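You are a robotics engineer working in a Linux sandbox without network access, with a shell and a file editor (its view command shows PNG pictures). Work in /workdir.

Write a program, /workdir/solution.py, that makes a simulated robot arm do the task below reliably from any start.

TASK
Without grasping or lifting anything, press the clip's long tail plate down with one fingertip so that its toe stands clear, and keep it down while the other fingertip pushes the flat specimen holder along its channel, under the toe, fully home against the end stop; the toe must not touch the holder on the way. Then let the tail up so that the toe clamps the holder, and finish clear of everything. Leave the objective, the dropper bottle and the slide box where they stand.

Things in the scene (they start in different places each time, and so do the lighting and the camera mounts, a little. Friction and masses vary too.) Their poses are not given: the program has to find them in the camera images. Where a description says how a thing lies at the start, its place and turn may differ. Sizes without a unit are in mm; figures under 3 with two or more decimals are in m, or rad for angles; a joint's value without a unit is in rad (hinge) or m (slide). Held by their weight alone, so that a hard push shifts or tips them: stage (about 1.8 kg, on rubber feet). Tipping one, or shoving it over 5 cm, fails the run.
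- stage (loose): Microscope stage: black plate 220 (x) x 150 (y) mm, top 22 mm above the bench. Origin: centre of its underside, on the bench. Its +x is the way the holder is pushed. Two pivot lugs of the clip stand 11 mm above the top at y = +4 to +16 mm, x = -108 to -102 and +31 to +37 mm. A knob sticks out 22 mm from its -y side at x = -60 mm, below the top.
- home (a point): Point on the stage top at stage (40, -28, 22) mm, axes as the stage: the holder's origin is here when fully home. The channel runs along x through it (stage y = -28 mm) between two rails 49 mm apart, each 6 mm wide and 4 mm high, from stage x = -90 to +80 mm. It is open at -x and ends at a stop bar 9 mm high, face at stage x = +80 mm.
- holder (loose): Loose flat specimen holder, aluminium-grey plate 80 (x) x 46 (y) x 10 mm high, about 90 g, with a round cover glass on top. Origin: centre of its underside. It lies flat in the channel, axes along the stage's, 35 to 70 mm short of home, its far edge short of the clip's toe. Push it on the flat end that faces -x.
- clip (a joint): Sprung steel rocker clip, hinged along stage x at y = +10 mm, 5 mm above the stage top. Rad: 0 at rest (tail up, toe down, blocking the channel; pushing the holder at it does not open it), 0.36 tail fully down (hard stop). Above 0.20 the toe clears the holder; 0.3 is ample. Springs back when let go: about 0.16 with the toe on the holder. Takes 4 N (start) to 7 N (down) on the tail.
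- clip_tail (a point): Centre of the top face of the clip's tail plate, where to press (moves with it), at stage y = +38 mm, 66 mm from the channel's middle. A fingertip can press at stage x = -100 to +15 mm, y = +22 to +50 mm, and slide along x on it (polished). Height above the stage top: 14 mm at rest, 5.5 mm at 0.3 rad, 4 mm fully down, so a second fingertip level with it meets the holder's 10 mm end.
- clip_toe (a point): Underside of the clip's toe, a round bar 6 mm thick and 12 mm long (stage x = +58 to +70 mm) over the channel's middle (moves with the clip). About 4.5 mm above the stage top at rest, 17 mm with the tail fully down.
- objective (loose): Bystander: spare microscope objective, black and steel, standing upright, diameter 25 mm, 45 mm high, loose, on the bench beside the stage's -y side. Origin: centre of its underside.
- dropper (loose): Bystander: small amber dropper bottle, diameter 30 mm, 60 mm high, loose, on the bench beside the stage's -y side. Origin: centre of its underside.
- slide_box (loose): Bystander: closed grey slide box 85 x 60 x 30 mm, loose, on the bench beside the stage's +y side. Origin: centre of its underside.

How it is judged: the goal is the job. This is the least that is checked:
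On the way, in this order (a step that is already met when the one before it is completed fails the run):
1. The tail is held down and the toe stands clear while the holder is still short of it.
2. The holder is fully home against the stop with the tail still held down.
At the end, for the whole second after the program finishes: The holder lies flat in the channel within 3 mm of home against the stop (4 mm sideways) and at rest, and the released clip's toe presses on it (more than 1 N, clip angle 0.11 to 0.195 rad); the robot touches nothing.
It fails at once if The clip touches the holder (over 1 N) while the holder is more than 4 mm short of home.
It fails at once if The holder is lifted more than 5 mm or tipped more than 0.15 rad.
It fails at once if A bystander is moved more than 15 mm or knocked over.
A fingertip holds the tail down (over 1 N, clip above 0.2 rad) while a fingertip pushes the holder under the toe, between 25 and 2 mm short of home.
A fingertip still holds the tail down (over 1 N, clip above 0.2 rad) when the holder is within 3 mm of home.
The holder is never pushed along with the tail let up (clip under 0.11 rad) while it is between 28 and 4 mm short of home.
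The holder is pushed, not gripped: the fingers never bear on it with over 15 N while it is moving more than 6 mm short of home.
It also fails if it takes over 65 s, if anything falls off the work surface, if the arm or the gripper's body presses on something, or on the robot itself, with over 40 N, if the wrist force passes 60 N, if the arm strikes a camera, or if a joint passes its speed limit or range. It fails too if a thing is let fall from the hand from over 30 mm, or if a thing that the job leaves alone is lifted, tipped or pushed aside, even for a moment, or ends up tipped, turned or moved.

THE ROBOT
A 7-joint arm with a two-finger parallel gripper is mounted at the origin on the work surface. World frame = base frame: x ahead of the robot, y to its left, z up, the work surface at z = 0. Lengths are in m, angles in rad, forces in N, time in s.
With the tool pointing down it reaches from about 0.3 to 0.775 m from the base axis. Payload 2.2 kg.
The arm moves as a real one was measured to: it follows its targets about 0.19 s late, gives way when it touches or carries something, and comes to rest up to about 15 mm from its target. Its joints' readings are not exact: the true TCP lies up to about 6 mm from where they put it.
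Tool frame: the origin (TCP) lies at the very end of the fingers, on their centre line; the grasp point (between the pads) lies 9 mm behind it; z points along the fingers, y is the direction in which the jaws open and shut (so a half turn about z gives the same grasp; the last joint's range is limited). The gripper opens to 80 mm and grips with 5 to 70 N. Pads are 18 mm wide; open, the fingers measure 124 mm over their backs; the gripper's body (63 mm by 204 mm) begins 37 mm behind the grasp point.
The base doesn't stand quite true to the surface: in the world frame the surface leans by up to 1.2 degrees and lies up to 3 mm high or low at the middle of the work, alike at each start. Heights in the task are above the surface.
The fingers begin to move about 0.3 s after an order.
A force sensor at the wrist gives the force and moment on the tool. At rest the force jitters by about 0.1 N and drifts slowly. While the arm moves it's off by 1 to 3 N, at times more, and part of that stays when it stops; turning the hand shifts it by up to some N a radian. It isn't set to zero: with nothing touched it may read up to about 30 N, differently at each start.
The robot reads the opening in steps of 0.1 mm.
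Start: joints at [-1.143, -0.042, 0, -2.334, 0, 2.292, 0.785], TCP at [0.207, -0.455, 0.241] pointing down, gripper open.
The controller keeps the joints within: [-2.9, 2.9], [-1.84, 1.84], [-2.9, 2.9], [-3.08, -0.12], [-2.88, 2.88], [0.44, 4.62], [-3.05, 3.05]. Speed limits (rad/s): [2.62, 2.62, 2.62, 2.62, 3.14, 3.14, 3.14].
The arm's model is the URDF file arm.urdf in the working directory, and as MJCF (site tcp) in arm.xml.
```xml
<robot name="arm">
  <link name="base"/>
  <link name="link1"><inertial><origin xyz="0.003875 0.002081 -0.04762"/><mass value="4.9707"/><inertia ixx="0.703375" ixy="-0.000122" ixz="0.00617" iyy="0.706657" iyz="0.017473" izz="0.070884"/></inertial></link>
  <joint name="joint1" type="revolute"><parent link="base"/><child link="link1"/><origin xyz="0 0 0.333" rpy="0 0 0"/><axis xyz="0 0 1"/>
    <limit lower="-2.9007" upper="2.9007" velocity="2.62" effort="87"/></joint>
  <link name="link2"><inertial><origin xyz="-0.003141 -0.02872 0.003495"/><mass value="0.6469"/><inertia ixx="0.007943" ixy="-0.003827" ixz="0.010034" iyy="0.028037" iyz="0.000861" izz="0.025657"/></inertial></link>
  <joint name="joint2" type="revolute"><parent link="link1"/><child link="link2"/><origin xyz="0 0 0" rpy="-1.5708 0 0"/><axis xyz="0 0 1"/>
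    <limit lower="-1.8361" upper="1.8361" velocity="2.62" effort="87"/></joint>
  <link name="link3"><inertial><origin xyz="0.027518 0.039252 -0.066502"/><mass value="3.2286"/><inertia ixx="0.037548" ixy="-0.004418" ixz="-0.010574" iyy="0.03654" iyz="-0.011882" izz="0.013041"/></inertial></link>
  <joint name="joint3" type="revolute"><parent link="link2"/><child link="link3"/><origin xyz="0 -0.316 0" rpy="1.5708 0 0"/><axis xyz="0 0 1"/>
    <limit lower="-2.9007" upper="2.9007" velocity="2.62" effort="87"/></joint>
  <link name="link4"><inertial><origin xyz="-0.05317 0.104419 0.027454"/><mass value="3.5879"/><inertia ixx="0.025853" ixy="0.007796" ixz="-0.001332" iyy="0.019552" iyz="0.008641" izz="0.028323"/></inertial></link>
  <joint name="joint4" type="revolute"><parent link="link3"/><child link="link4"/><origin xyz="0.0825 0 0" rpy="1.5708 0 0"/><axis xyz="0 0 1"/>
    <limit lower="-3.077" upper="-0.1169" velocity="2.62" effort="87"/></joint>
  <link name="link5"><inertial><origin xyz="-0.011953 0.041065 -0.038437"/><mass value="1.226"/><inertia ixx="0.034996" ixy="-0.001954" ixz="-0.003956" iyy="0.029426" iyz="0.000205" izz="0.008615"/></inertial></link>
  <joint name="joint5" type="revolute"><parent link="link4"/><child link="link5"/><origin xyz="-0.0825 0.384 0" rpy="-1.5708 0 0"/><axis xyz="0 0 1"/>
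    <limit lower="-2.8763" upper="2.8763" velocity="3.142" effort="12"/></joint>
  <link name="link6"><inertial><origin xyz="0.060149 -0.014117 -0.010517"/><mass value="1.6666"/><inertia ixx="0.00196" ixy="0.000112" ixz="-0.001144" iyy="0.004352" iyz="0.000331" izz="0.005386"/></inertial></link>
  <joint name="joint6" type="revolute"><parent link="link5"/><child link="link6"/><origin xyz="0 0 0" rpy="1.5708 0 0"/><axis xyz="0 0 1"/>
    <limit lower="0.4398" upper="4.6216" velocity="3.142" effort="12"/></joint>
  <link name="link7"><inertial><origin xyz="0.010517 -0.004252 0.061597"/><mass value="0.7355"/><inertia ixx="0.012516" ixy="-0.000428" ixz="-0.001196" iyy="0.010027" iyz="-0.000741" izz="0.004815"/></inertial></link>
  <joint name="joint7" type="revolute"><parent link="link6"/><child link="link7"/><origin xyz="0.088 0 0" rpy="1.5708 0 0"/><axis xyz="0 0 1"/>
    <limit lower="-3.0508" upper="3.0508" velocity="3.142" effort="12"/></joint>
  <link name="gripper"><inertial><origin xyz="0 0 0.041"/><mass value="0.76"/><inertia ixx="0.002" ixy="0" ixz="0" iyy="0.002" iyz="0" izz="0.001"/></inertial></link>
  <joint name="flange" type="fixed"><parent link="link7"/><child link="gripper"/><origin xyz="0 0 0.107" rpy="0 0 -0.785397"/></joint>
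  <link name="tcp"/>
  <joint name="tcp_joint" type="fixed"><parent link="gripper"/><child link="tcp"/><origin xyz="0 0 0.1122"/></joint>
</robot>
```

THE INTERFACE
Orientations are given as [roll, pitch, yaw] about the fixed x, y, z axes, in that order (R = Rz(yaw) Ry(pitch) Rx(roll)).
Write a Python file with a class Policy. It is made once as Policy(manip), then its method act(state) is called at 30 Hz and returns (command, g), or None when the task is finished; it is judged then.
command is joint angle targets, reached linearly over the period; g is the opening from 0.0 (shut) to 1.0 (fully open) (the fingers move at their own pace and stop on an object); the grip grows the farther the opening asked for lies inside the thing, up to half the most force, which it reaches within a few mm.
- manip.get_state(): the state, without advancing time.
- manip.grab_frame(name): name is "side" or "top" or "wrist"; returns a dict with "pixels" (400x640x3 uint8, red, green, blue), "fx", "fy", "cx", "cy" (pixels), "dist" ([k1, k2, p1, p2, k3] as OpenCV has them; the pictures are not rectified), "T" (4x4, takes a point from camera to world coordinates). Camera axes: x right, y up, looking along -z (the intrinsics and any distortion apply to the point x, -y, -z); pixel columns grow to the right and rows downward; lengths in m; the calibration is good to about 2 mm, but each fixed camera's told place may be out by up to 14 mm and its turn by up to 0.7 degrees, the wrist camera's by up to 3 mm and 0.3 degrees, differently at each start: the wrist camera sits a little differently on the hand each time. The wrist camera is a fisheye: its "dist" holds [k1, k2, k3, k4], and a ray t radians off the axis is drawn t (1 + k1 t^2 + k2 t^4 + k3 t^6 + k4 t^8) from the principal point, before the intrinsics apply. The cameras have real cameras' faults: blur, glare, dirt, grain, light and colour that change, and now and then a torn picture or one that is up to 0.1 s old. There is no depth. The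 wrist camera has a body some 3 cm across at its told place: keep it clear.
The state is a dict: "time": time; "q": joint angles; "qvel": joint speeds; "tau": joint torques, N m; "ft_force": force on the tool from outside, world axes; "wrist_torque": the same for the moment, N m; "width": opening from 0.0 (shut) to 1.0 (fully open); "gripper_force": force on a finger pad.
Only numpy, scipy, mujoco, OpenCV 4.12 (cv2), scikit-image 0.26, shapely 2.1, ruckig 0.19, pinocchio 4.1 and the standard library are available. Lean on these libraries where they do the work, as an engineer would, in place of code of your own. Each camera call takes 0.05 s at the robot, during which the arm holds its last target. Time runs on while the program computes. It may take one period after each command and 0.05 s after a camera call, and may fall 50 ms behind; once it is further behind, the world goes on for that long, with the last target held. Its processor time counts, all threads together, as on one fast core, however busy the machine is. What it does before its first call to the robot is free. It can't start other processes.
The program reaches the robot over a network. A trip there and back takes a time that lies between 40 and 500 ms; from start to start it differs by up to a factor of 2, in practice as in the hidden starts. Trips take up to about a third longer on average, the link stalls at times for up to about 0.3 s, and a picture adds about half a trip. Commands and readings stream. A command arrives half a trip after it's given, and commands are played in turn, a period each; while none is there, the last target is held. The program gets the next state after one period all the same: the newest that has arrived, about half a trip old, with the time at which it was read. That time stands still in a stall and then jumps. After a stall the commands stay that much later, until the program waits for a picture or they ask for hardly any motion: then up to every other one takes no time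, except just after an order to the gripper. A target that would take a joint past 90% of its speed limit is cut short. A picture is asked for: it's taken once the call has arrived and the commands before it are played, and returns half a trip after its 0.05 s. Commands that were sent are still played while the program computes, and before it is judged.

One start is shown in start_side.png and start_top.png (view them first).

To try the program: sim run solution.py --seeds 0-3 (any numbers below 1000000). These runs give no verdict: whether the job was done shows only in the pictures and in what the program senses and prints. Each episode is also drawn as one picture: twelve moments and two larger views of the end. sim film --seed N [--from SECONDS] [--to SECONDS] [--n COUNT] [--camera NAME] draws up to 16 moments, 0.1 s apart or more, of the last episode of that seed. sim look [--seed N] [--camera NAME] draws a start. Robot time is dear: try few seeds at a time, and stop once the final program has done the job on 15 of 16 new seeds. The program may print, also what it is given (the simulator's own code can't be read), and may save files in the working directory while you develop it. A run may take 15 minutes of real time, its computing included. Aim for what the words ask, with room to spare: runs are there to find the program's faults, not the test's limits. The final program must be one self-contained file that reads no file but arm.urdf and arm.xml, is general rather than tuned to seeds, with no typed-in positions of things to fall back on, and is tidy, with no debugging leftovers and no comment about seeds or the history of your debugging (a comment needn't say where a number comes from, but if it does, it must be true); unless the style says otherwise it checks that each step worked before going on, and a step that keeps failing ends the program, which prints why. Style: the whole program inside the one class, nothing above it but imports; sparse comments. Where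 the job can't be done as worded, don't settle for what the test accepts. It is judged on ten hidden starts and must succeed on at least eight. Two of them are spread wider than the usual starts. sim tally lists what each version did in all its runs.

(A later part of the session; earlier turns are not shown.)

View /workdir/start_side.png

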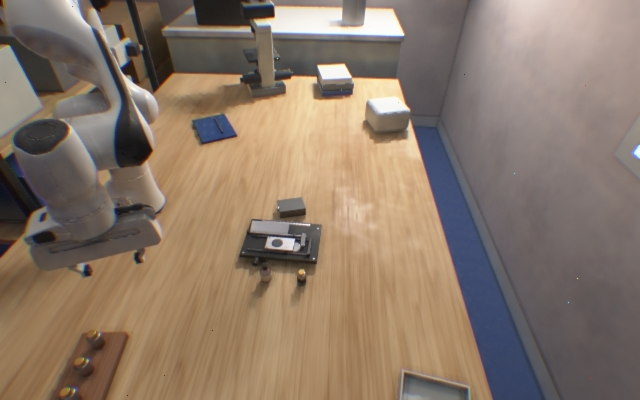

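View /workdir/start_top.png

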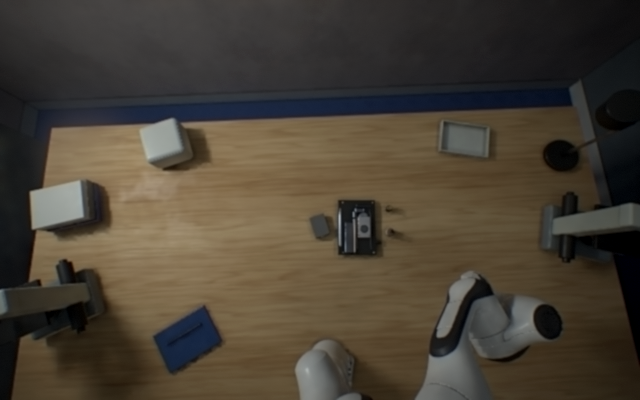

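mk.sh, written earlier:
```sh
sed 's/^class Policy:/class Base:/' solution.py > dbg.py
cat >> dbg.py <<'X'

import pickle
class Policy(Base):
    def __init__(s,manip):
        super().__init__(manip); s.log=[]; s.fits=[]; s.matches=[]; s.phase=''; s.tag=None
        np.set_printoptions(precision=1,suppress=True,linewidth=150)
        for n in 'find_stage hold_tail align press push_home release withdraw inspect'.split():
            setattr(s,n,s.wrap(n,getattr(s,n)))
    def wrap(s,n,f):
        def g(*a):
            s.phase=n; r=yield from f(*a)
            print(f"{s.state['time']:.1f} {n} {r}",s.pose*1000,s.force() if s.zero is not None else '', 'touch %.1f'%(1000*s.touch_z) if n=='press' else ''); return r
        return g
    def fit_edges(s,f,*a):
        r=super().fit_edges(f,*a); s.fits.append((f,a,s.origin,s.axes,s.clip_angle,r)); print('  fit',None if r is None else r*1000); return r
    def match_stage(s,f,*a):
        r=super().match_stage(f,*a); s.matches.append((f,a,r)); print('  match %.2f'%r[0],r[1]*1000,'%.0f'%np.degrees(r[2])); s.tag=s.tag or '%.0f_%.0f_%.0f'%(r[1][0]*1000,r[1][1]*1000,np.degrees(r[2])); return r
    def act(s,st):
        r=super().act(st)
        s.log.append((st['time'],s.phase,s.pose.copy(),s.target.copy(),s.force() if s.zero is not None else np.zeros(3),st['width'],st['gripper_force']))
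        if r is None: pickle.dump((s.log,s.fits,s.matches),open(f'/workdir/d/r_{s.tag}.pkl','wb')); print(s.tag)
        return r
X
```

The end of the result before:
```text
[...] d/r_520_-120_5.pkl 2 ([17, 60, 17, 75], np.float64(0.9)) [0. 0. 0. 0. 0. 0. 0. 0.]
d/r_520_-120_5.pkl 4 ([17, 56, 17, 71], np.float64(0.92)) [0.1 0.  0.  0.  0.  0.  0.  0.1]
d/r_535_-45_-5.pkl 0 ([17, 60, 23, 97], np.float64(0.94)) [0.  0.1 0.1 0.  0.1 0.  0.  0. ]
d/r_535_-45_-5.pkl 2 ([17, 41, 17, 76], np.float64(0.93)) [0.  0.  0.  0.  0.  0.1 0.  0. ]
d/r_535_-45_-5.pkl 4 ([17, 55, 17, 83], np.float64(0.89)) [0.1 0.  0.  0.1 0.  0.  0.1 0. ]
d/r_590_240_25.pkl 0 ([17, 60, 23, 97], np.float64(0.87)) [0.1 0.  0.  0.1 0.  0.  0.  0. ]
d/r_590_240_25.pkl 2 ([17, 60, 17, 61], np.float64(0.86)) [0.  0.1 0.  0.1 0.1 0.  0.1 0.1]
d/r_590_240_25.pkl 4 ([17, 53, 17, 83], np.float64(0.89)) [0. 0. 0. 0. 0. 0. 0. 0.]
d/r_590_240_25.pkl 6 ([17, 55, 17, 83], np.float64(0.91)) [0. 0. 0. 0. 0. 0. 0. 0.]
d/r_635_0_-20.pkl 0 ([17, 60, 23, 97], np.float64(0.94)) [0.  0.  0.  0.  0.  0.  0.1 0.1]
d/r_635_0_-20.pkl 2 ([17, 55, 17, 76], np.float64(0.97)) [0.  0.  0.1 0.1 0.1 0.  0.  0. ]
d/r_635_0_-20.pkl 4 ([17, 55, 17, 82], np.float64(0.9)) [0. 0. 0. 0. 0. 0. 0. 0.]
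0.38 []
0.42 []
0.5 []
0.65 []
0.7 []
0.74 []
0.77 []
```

```bash
cd /workdir; sim run solution.py --seeds 100-105
```

```text
seed 100: ran (36.56 s, 0.23 s of it while the program computed)
  peaks (forces smoothed over 0.04 s; joint_speed as a share of its limit): {'wrist_N': 15.51, 'joint_speed': 0.38}
  printed:
    Done: holder seen 1.4 mm from home, clip felt at 0.16 rad.
seed 101: ran (38.07 s, 0.24 s of it while the program computed)
  peaks (forces smoothed over 0.04 s; joint_speed as a share of its limit): {'wrist_N': 15.44, 'joint_speed': 0.36}
  printed:
    Done: holder seen 1.2 mm from home, clip felt at 0.16 rad.
seed 102: ran (34.85 s, 0.25 s of it while the program computed)
  peaks (forces smoothed over 0.04 s; joint_speed as a share of its limit): {'wrist_N': 14.93, 'joint_speed': 0.37}
  printed:
    Done: holder seen 1.3 mm from home, clip felt at 0.16 rad.
seed 103: ran (35.63 s, 0.24 s of it while the program computed)
  peaks (forces smoothed over 0.04 s; joint_speed as a share of its limit): {'wrist_N': 14.86, 'joint_speed': 0.35}
  printed:
    Done: holder seen 1.2 mm from home, clip felt at 0.16 rad.
seed 104: ran (36.34 s, 0.18 s of it while the program computed)
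  peaks (forces smoothed over 0.04 s; joint_speed as a share of its limit): {'wrist_N': 15.08, 'joint_speed': 0.37}
  printed:
    Done: holder seen 1.4 mm from home, clip felt at 0.16 rad.
seed 105: ran (36.02 s, 0.26 s of it while the program computed)
  peaks (forces smoothed over 0.04 s; joint_speed as a share of its limit): {'wrist_N': 15.31, 'joint_speed': 0.41}
  printed:
    Done: holder seen 1.6 mm from home, clip felt at 0.15 rad.
seed 100 drawn, picture: /workdir/pics/film_14_100.png
seed 101 drawn, picture: /workdir/pics/film_14_101.png
seed 102 drawn, picture: /workdir/pics/film_14_102.png
seed 103 drawn, picture: /workdir/pics/film_14_103.png
seed 104 drawn, picture: /workdir/pics/film_14_104.png
seed 105 drawn, picture: /workdir/pics/film_14_105.png
6 run
```

```bash
cd /workdir; cat > ends.py <<'E'
import cv2,sys,numpy as np
I=[cv2.imread(f)[675:1125,:600] for f in sys.argv[1:]]
while len(I)%3: I.append(I[0]*0)
cv2.imwrite('m.png',np.vstack([np.hstack(I[i:i+3]) for i in range(0,len(I),3)]))
cv2.imwrite('z.png',np.vstack([np.hstack([cv2.resize(a[50:250,250:450],None,fx=3,fy=3,interpolation=2) for a in I[i:i+3]]) for i in range(0,len(I),3)]))
E
python ends.py pics/film_14_*.png
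```

View /workdir/m.png

View /workdir/z.png

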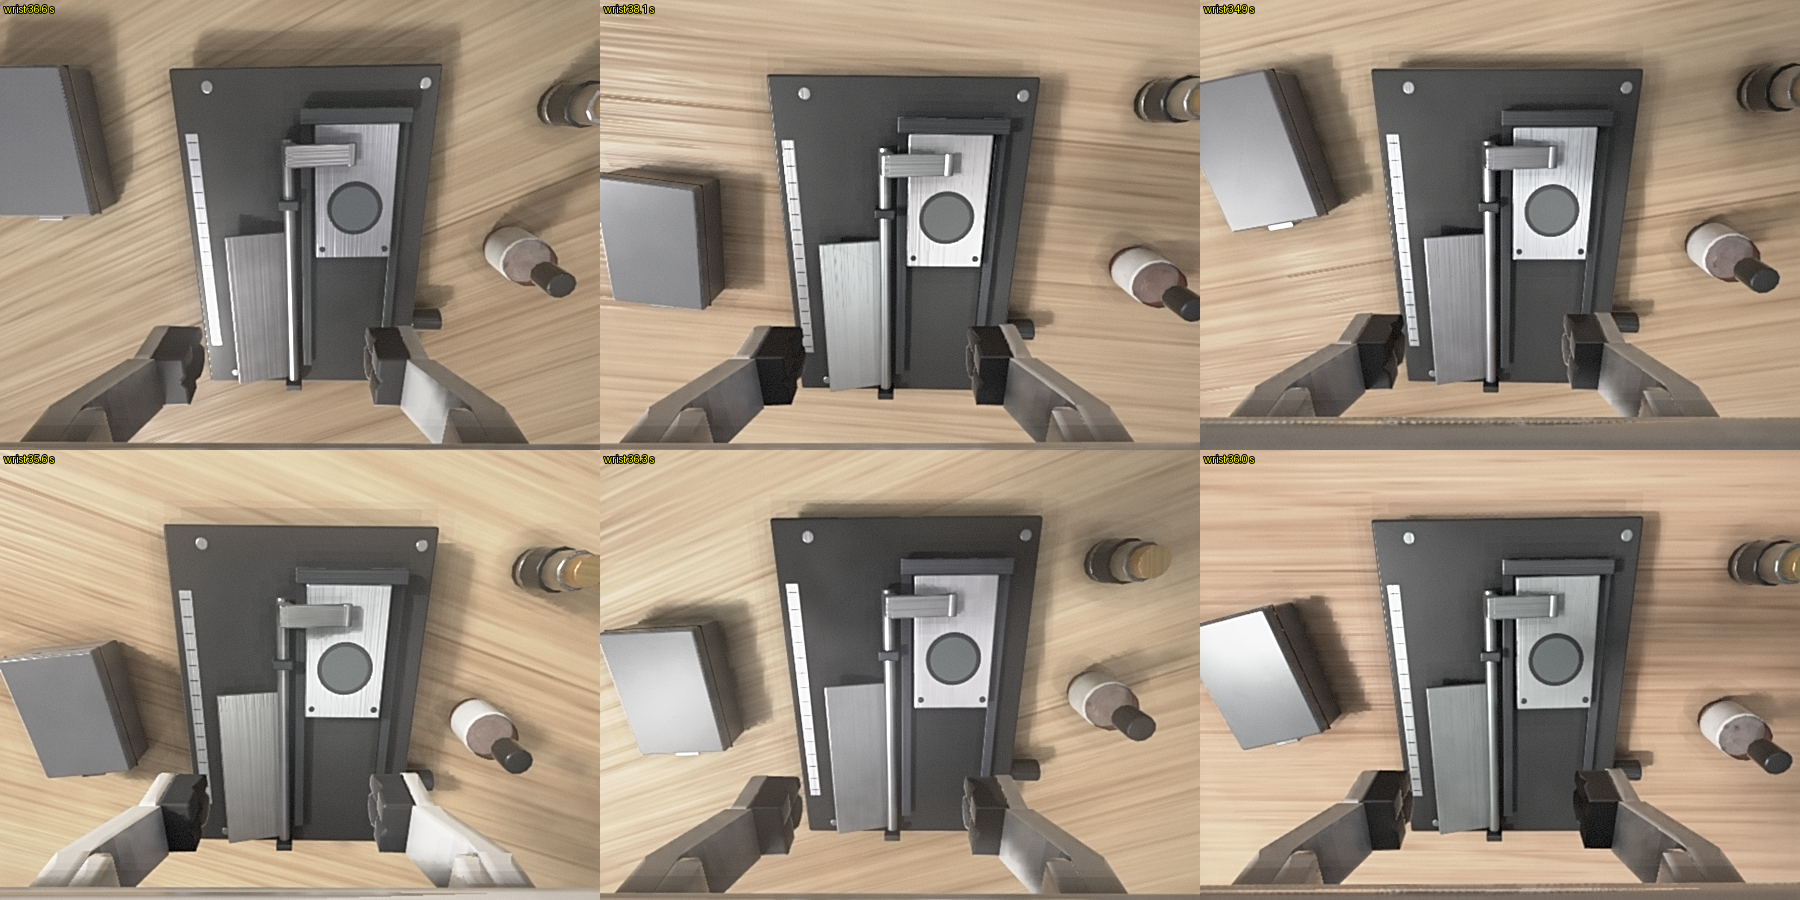

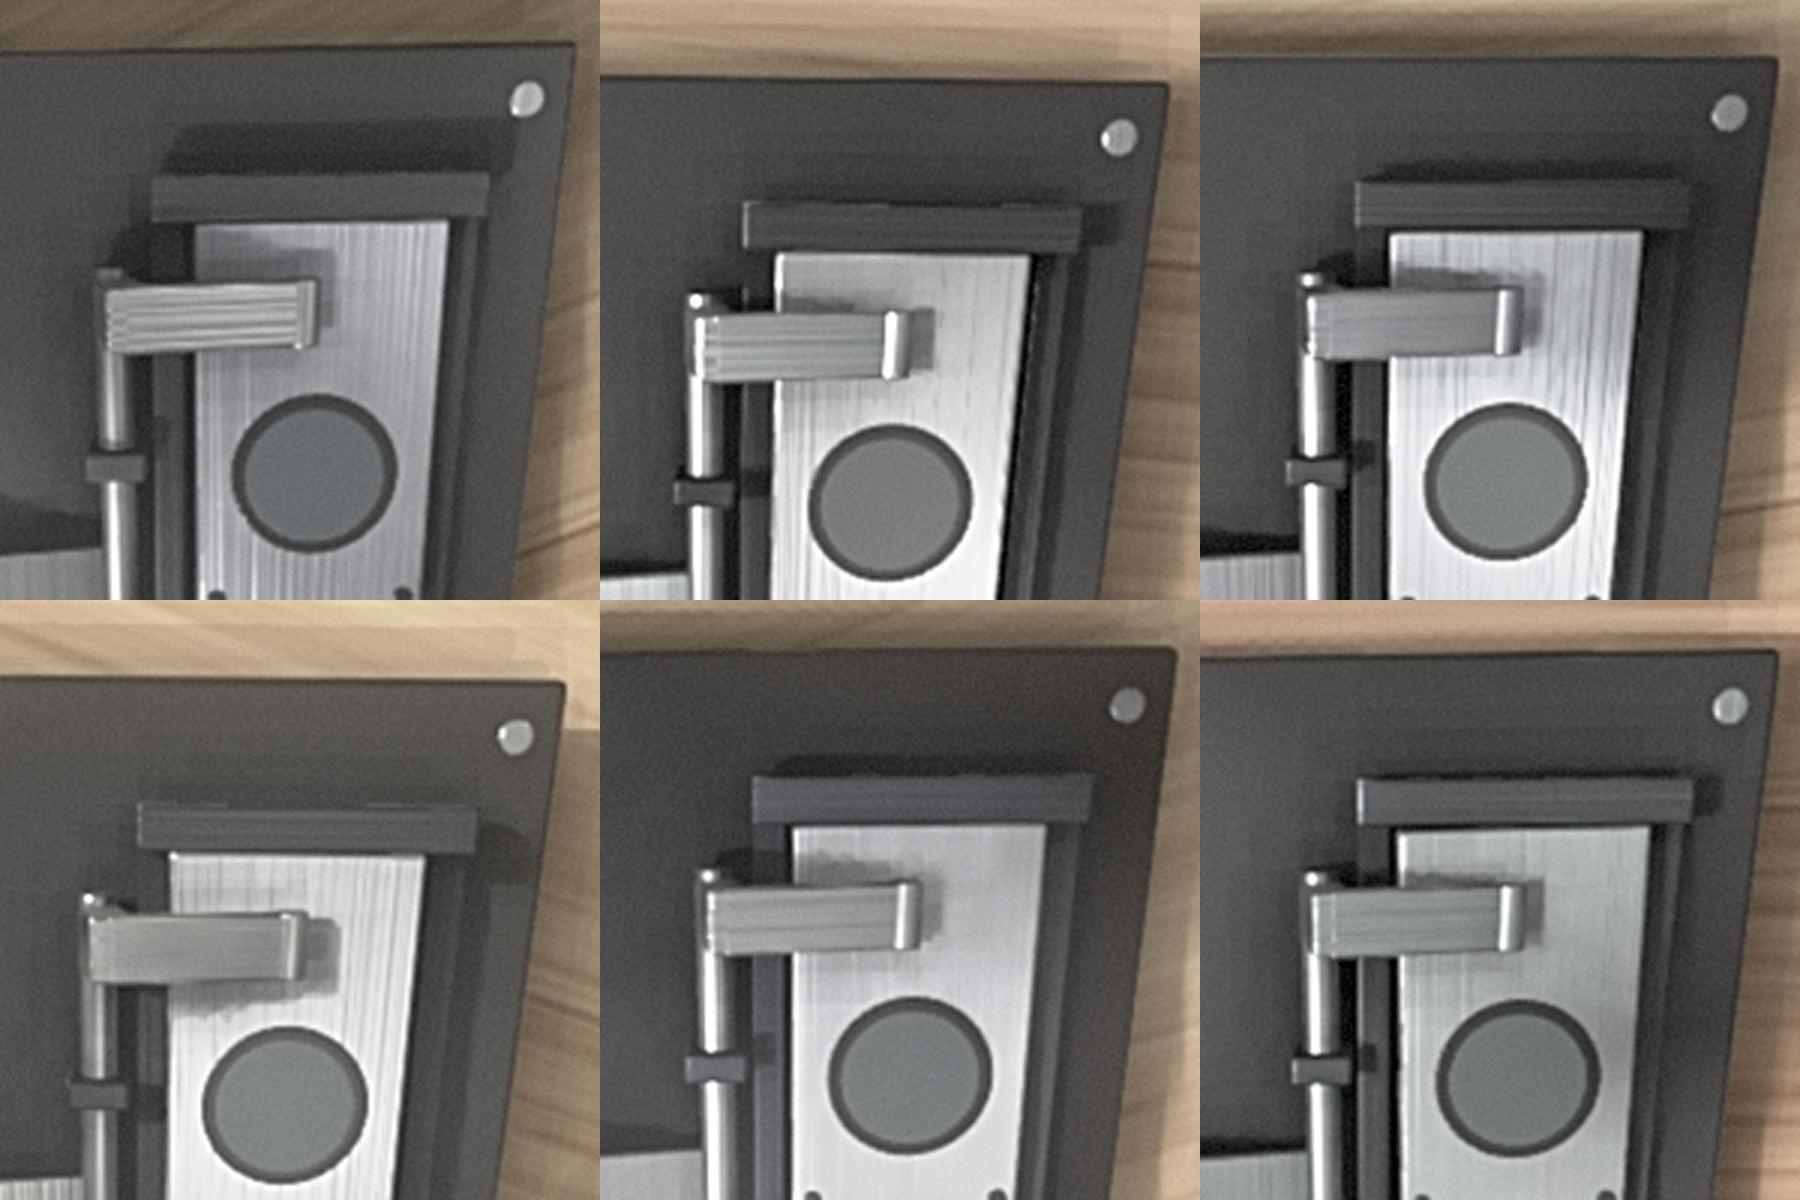

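```bash
cd /workdir; sim run solution.py --seeds 106-110 | grep -v drawn; sim run solution.py --seeds 111-115 | grep -v drawn; python ends.py $(ls pics/film_*_10[6-9].png pics/film_*_11[0-5].png); sim tally
```

View /workdir/m.png

```text
seed 106: ran (34.58 s, 0.15 s of it while the program computed)
  peaks (forces smoothed over 0.04 s; joint_speed as a share of its limit): {'wrist_N': 14.76, 'joint_speed': 0.37}
  printed:
    Done: holder seen 1.2 mm from home, clip felt at 0.14 rad.
seed 107: ran (36.64 s, 0.14 s of it while the program computed)
  peaks (forces smoothed over 0.04 s; joint_speed as a share of its limit): {'wrist_N': 15.57, 'joint_speed': 0.36}
  printed:
    Done: holder seen 0.9 mm from home, clip felt at 0.16 rad.
seed 108: ran (37.43 s, 0.28 s of it while the program computed)
  peaks (forces smoothed over 0.04 s; joint_speed as a share of its limit): {'wrist_N': 14.48, 'joint_speed': 0.42}
  printed:
    Done: holder seen 1.1 mm from home, clip felt at 0.16 rad.
seed 109: ran (36.57 s, 0.25 s of it while the program computed)
  peaks (forces smoothed over 0.04 s; joint_speed as a share of its limit): {'wrist_N': 15.14, 'joint_speed': 0.4}
  printed:
    Done: holder seen 1.1 mm from home, clip felt at 0.16 rad.
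seed 110: ran (37.33 s, 0.18 s of it while the program computed)
  peaks (forces smoothed over 0.04 s; joint_speed as a share of its limit): {'wrist_N': 15.39, 'joint_speed': 0.39}
  printed:
    Done: holder seen 1.5 mm from home, clip felt at 0.16 rad.
5 run
seed 111: ran (35.48 s, 0.23 s of it while the program computed)
  peaks (forces smoothed over 0.04 s; joint_speed as a share of its limit): {'wrist_N': 15.06, 'joint_speed': 0.36}
  printed:
    Done: holder seen 1.2 mm from home, clip felt at 0.15 rad.
seed 112: ran (38.19 s, 0.21 s of it while the program computed)
  peaks (forces smoothed over 0.04 s; joint_speed as a share of its limit): {'wrist_N': 14.86, 'joint_speed': 0.42}
  printed:
    Done: holder seen 1.2 mm from home, clip felt at 0.14 rad.
seed 113: ran (35.67 s, 0.29 s of it while the program computed)
  peaks (forces smoothed over 0.04 s; joint_speed as a share of its limit): {'wrist_N': 14.79, 'joint_speed': 0.36}
  printed:
    Done: holder seen 1.3 mm from home, clip felt at 0.16 rad.
seed 114: ran (36.57 s, 0.33 s of it while the program computed)
  peaks (forces smoothed over 0.04 s; joint_speed as a share of its limit): {'wrist_N': 15.49, 'joint_speed': 0.34}
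  printed:
    Done: holder seen 1.3 mm from home, clip felt at 0.16 rad.
seed 115: ran (37.9 s, 0.26 s of it while the program computed)
  peaks (forces smoothed over 0.04 s; joint_speed as a share of its limit): {'wrist_N': 15.17, 'joint_speed': 0.35}
  printed:
    Done: holder seen 1.3 mm from home, clip felt at 0.16 rad.
5 run
version 1, explore.py: 3 runs, on seeds 1-3; peak wrist force 2 N, highest fall 0 mm, largest shift of a thing to be left alone 0 mm
version 2, dbg.py: 1 runs, on seeds 3; peak wrist force 17 N, highest fall 0 mm, largest shift of a thing to be left alone 0 mm
version 3, dbg.py: 4 runs, on seeds 1-2,4,6; peak wrist force 16 N, highest fall 0 mm, largest shift of a thing to be left alone 0 mm
version 4, solution.py as it stands: 16 runs, on seeds 100-115; peak wrist force 16 N, highest fall 0 mm, largest shift of a thing to be left alone 0 mm
```

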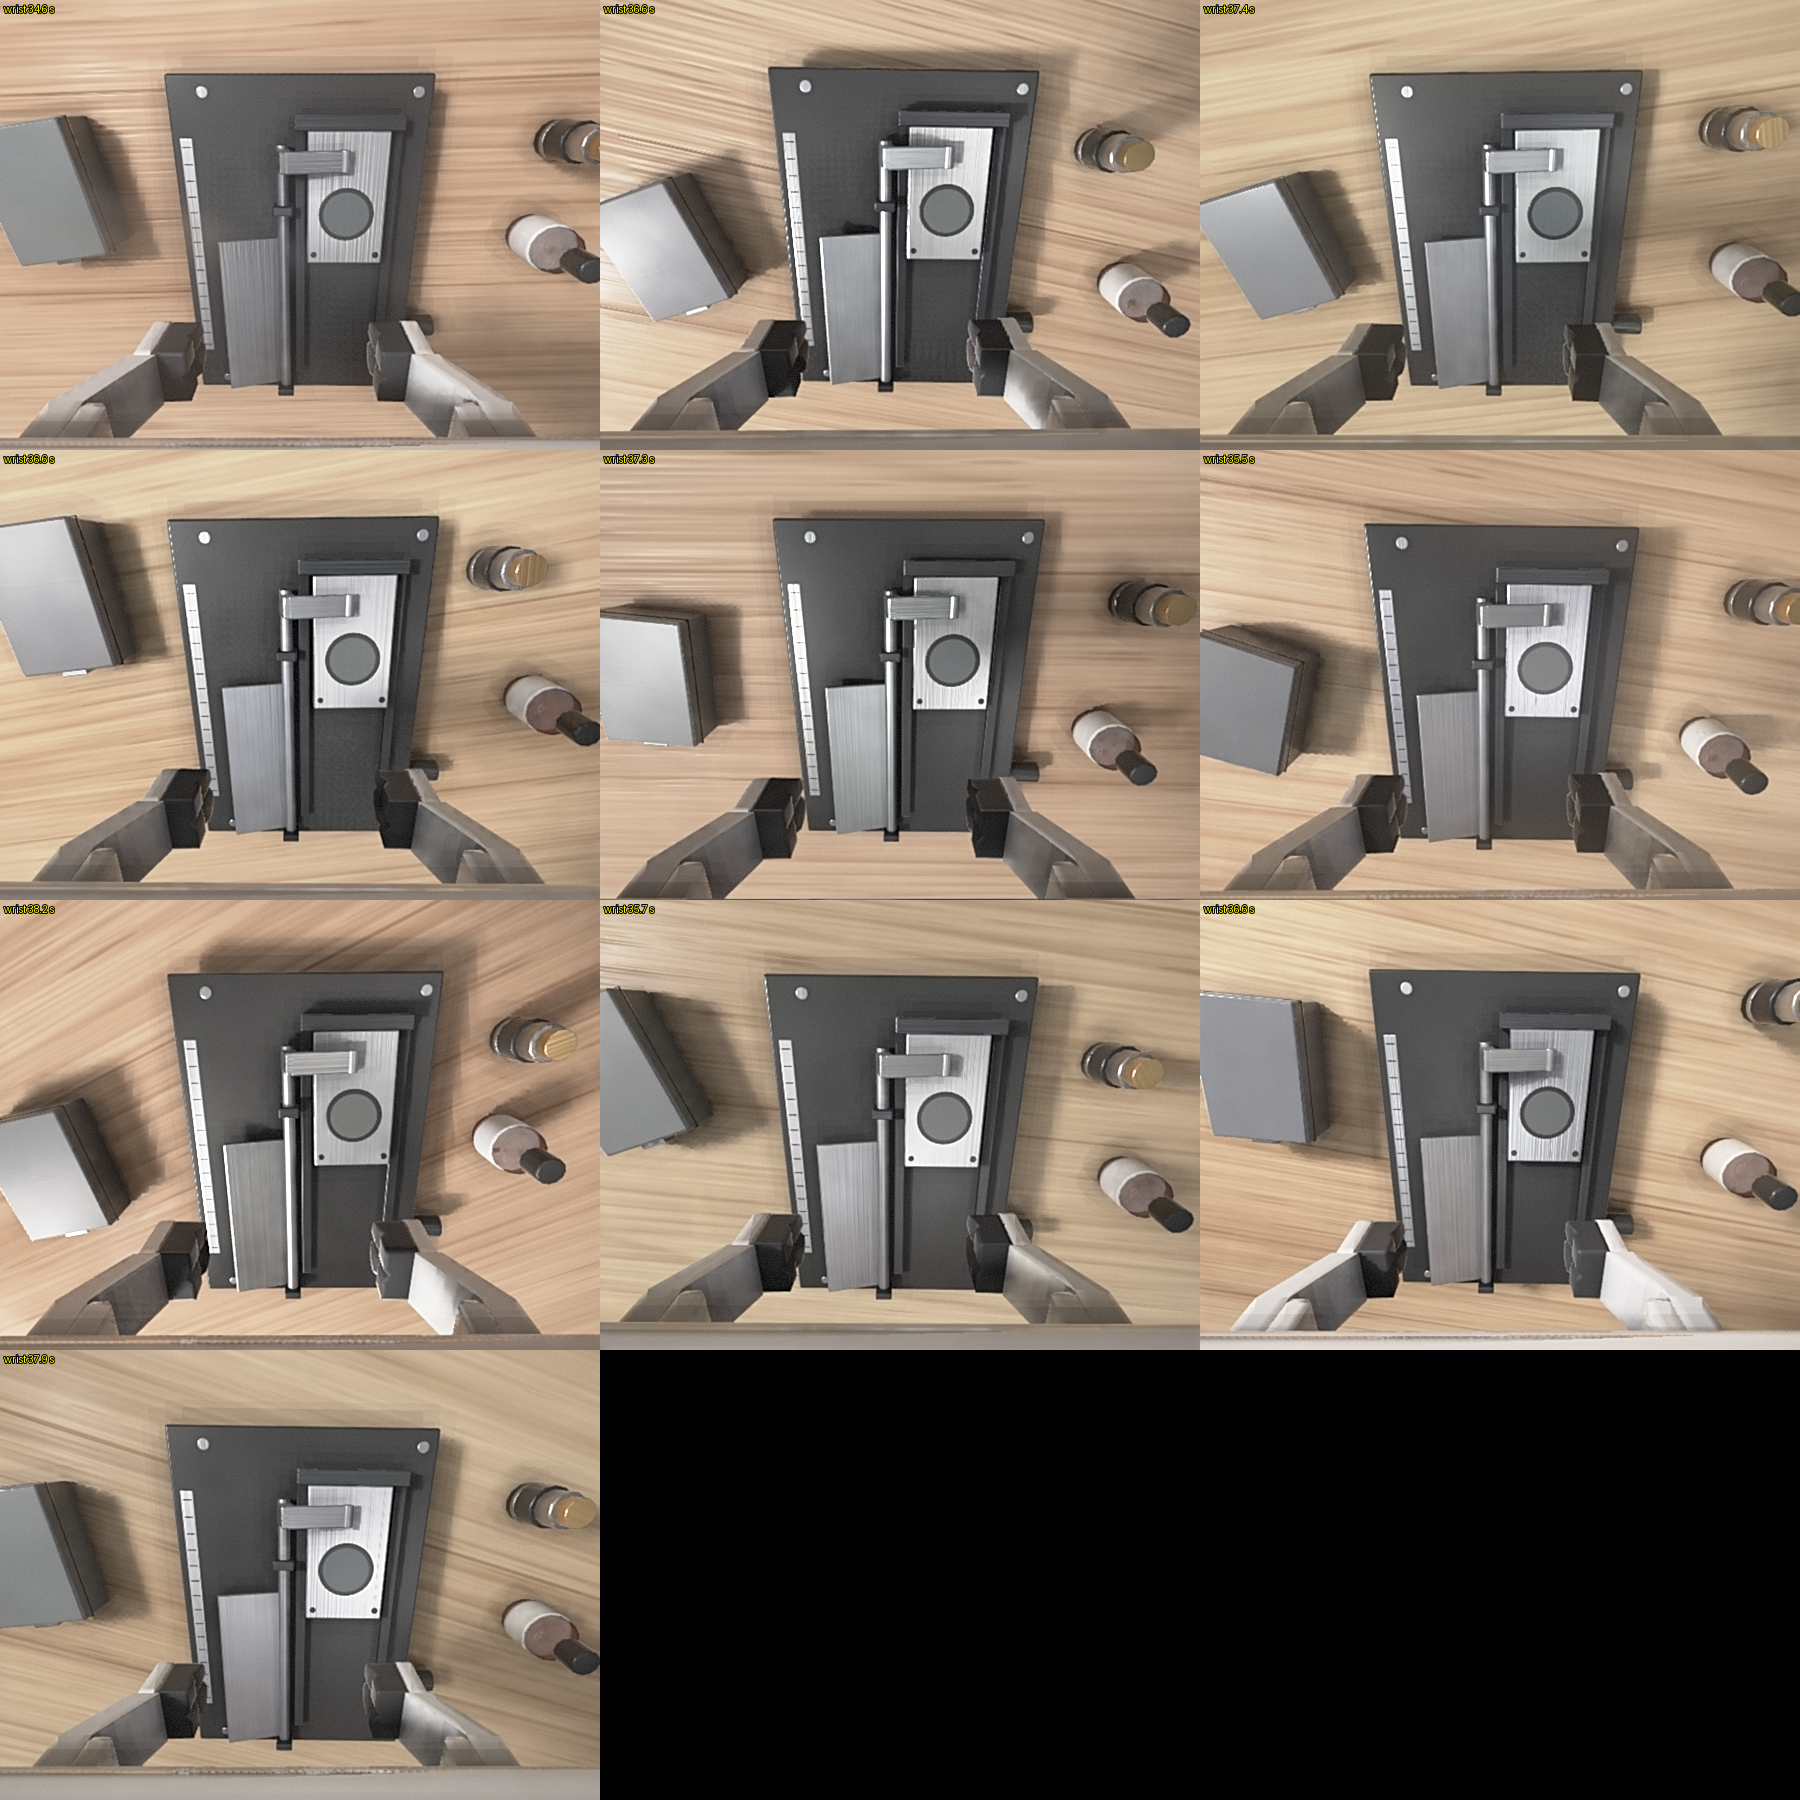

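```bash
cd /workdir; rm -rf d __pycache__ dbg.py explore.py off.py off2.py rect.py show.py plot.py ends.py mk.sh m.png z.png; ls; sim tally solution.py
```

```text
arm.urdf
arm.xml
pics
solution.py
start_side.png
start_top.png
version 1, explore.py: 3 runs, on seeds 1-3; peak wrist force 2 N, highest fall 0 mm, largest shift of a thing to be left alone 0 mm
version 2, dbg.py: 1 runs, on seeds 3; peak wrist force 17 N, highest fall 0 mm, largest shift of a thing to be left alone 0 mm
version 3, dbg.py: 4 runs, on seeds 1-2,4,6; peak wrist force 16 N, highest fall 0 mm, largest shift of a thing to be left alone 0 mm
version 4, solution.py as it stands: 16 runs, on seeds 100-115; peak wrist force 16 N, highest fall 0 mm, largest shift of a thing to be left alone 0 mm
```

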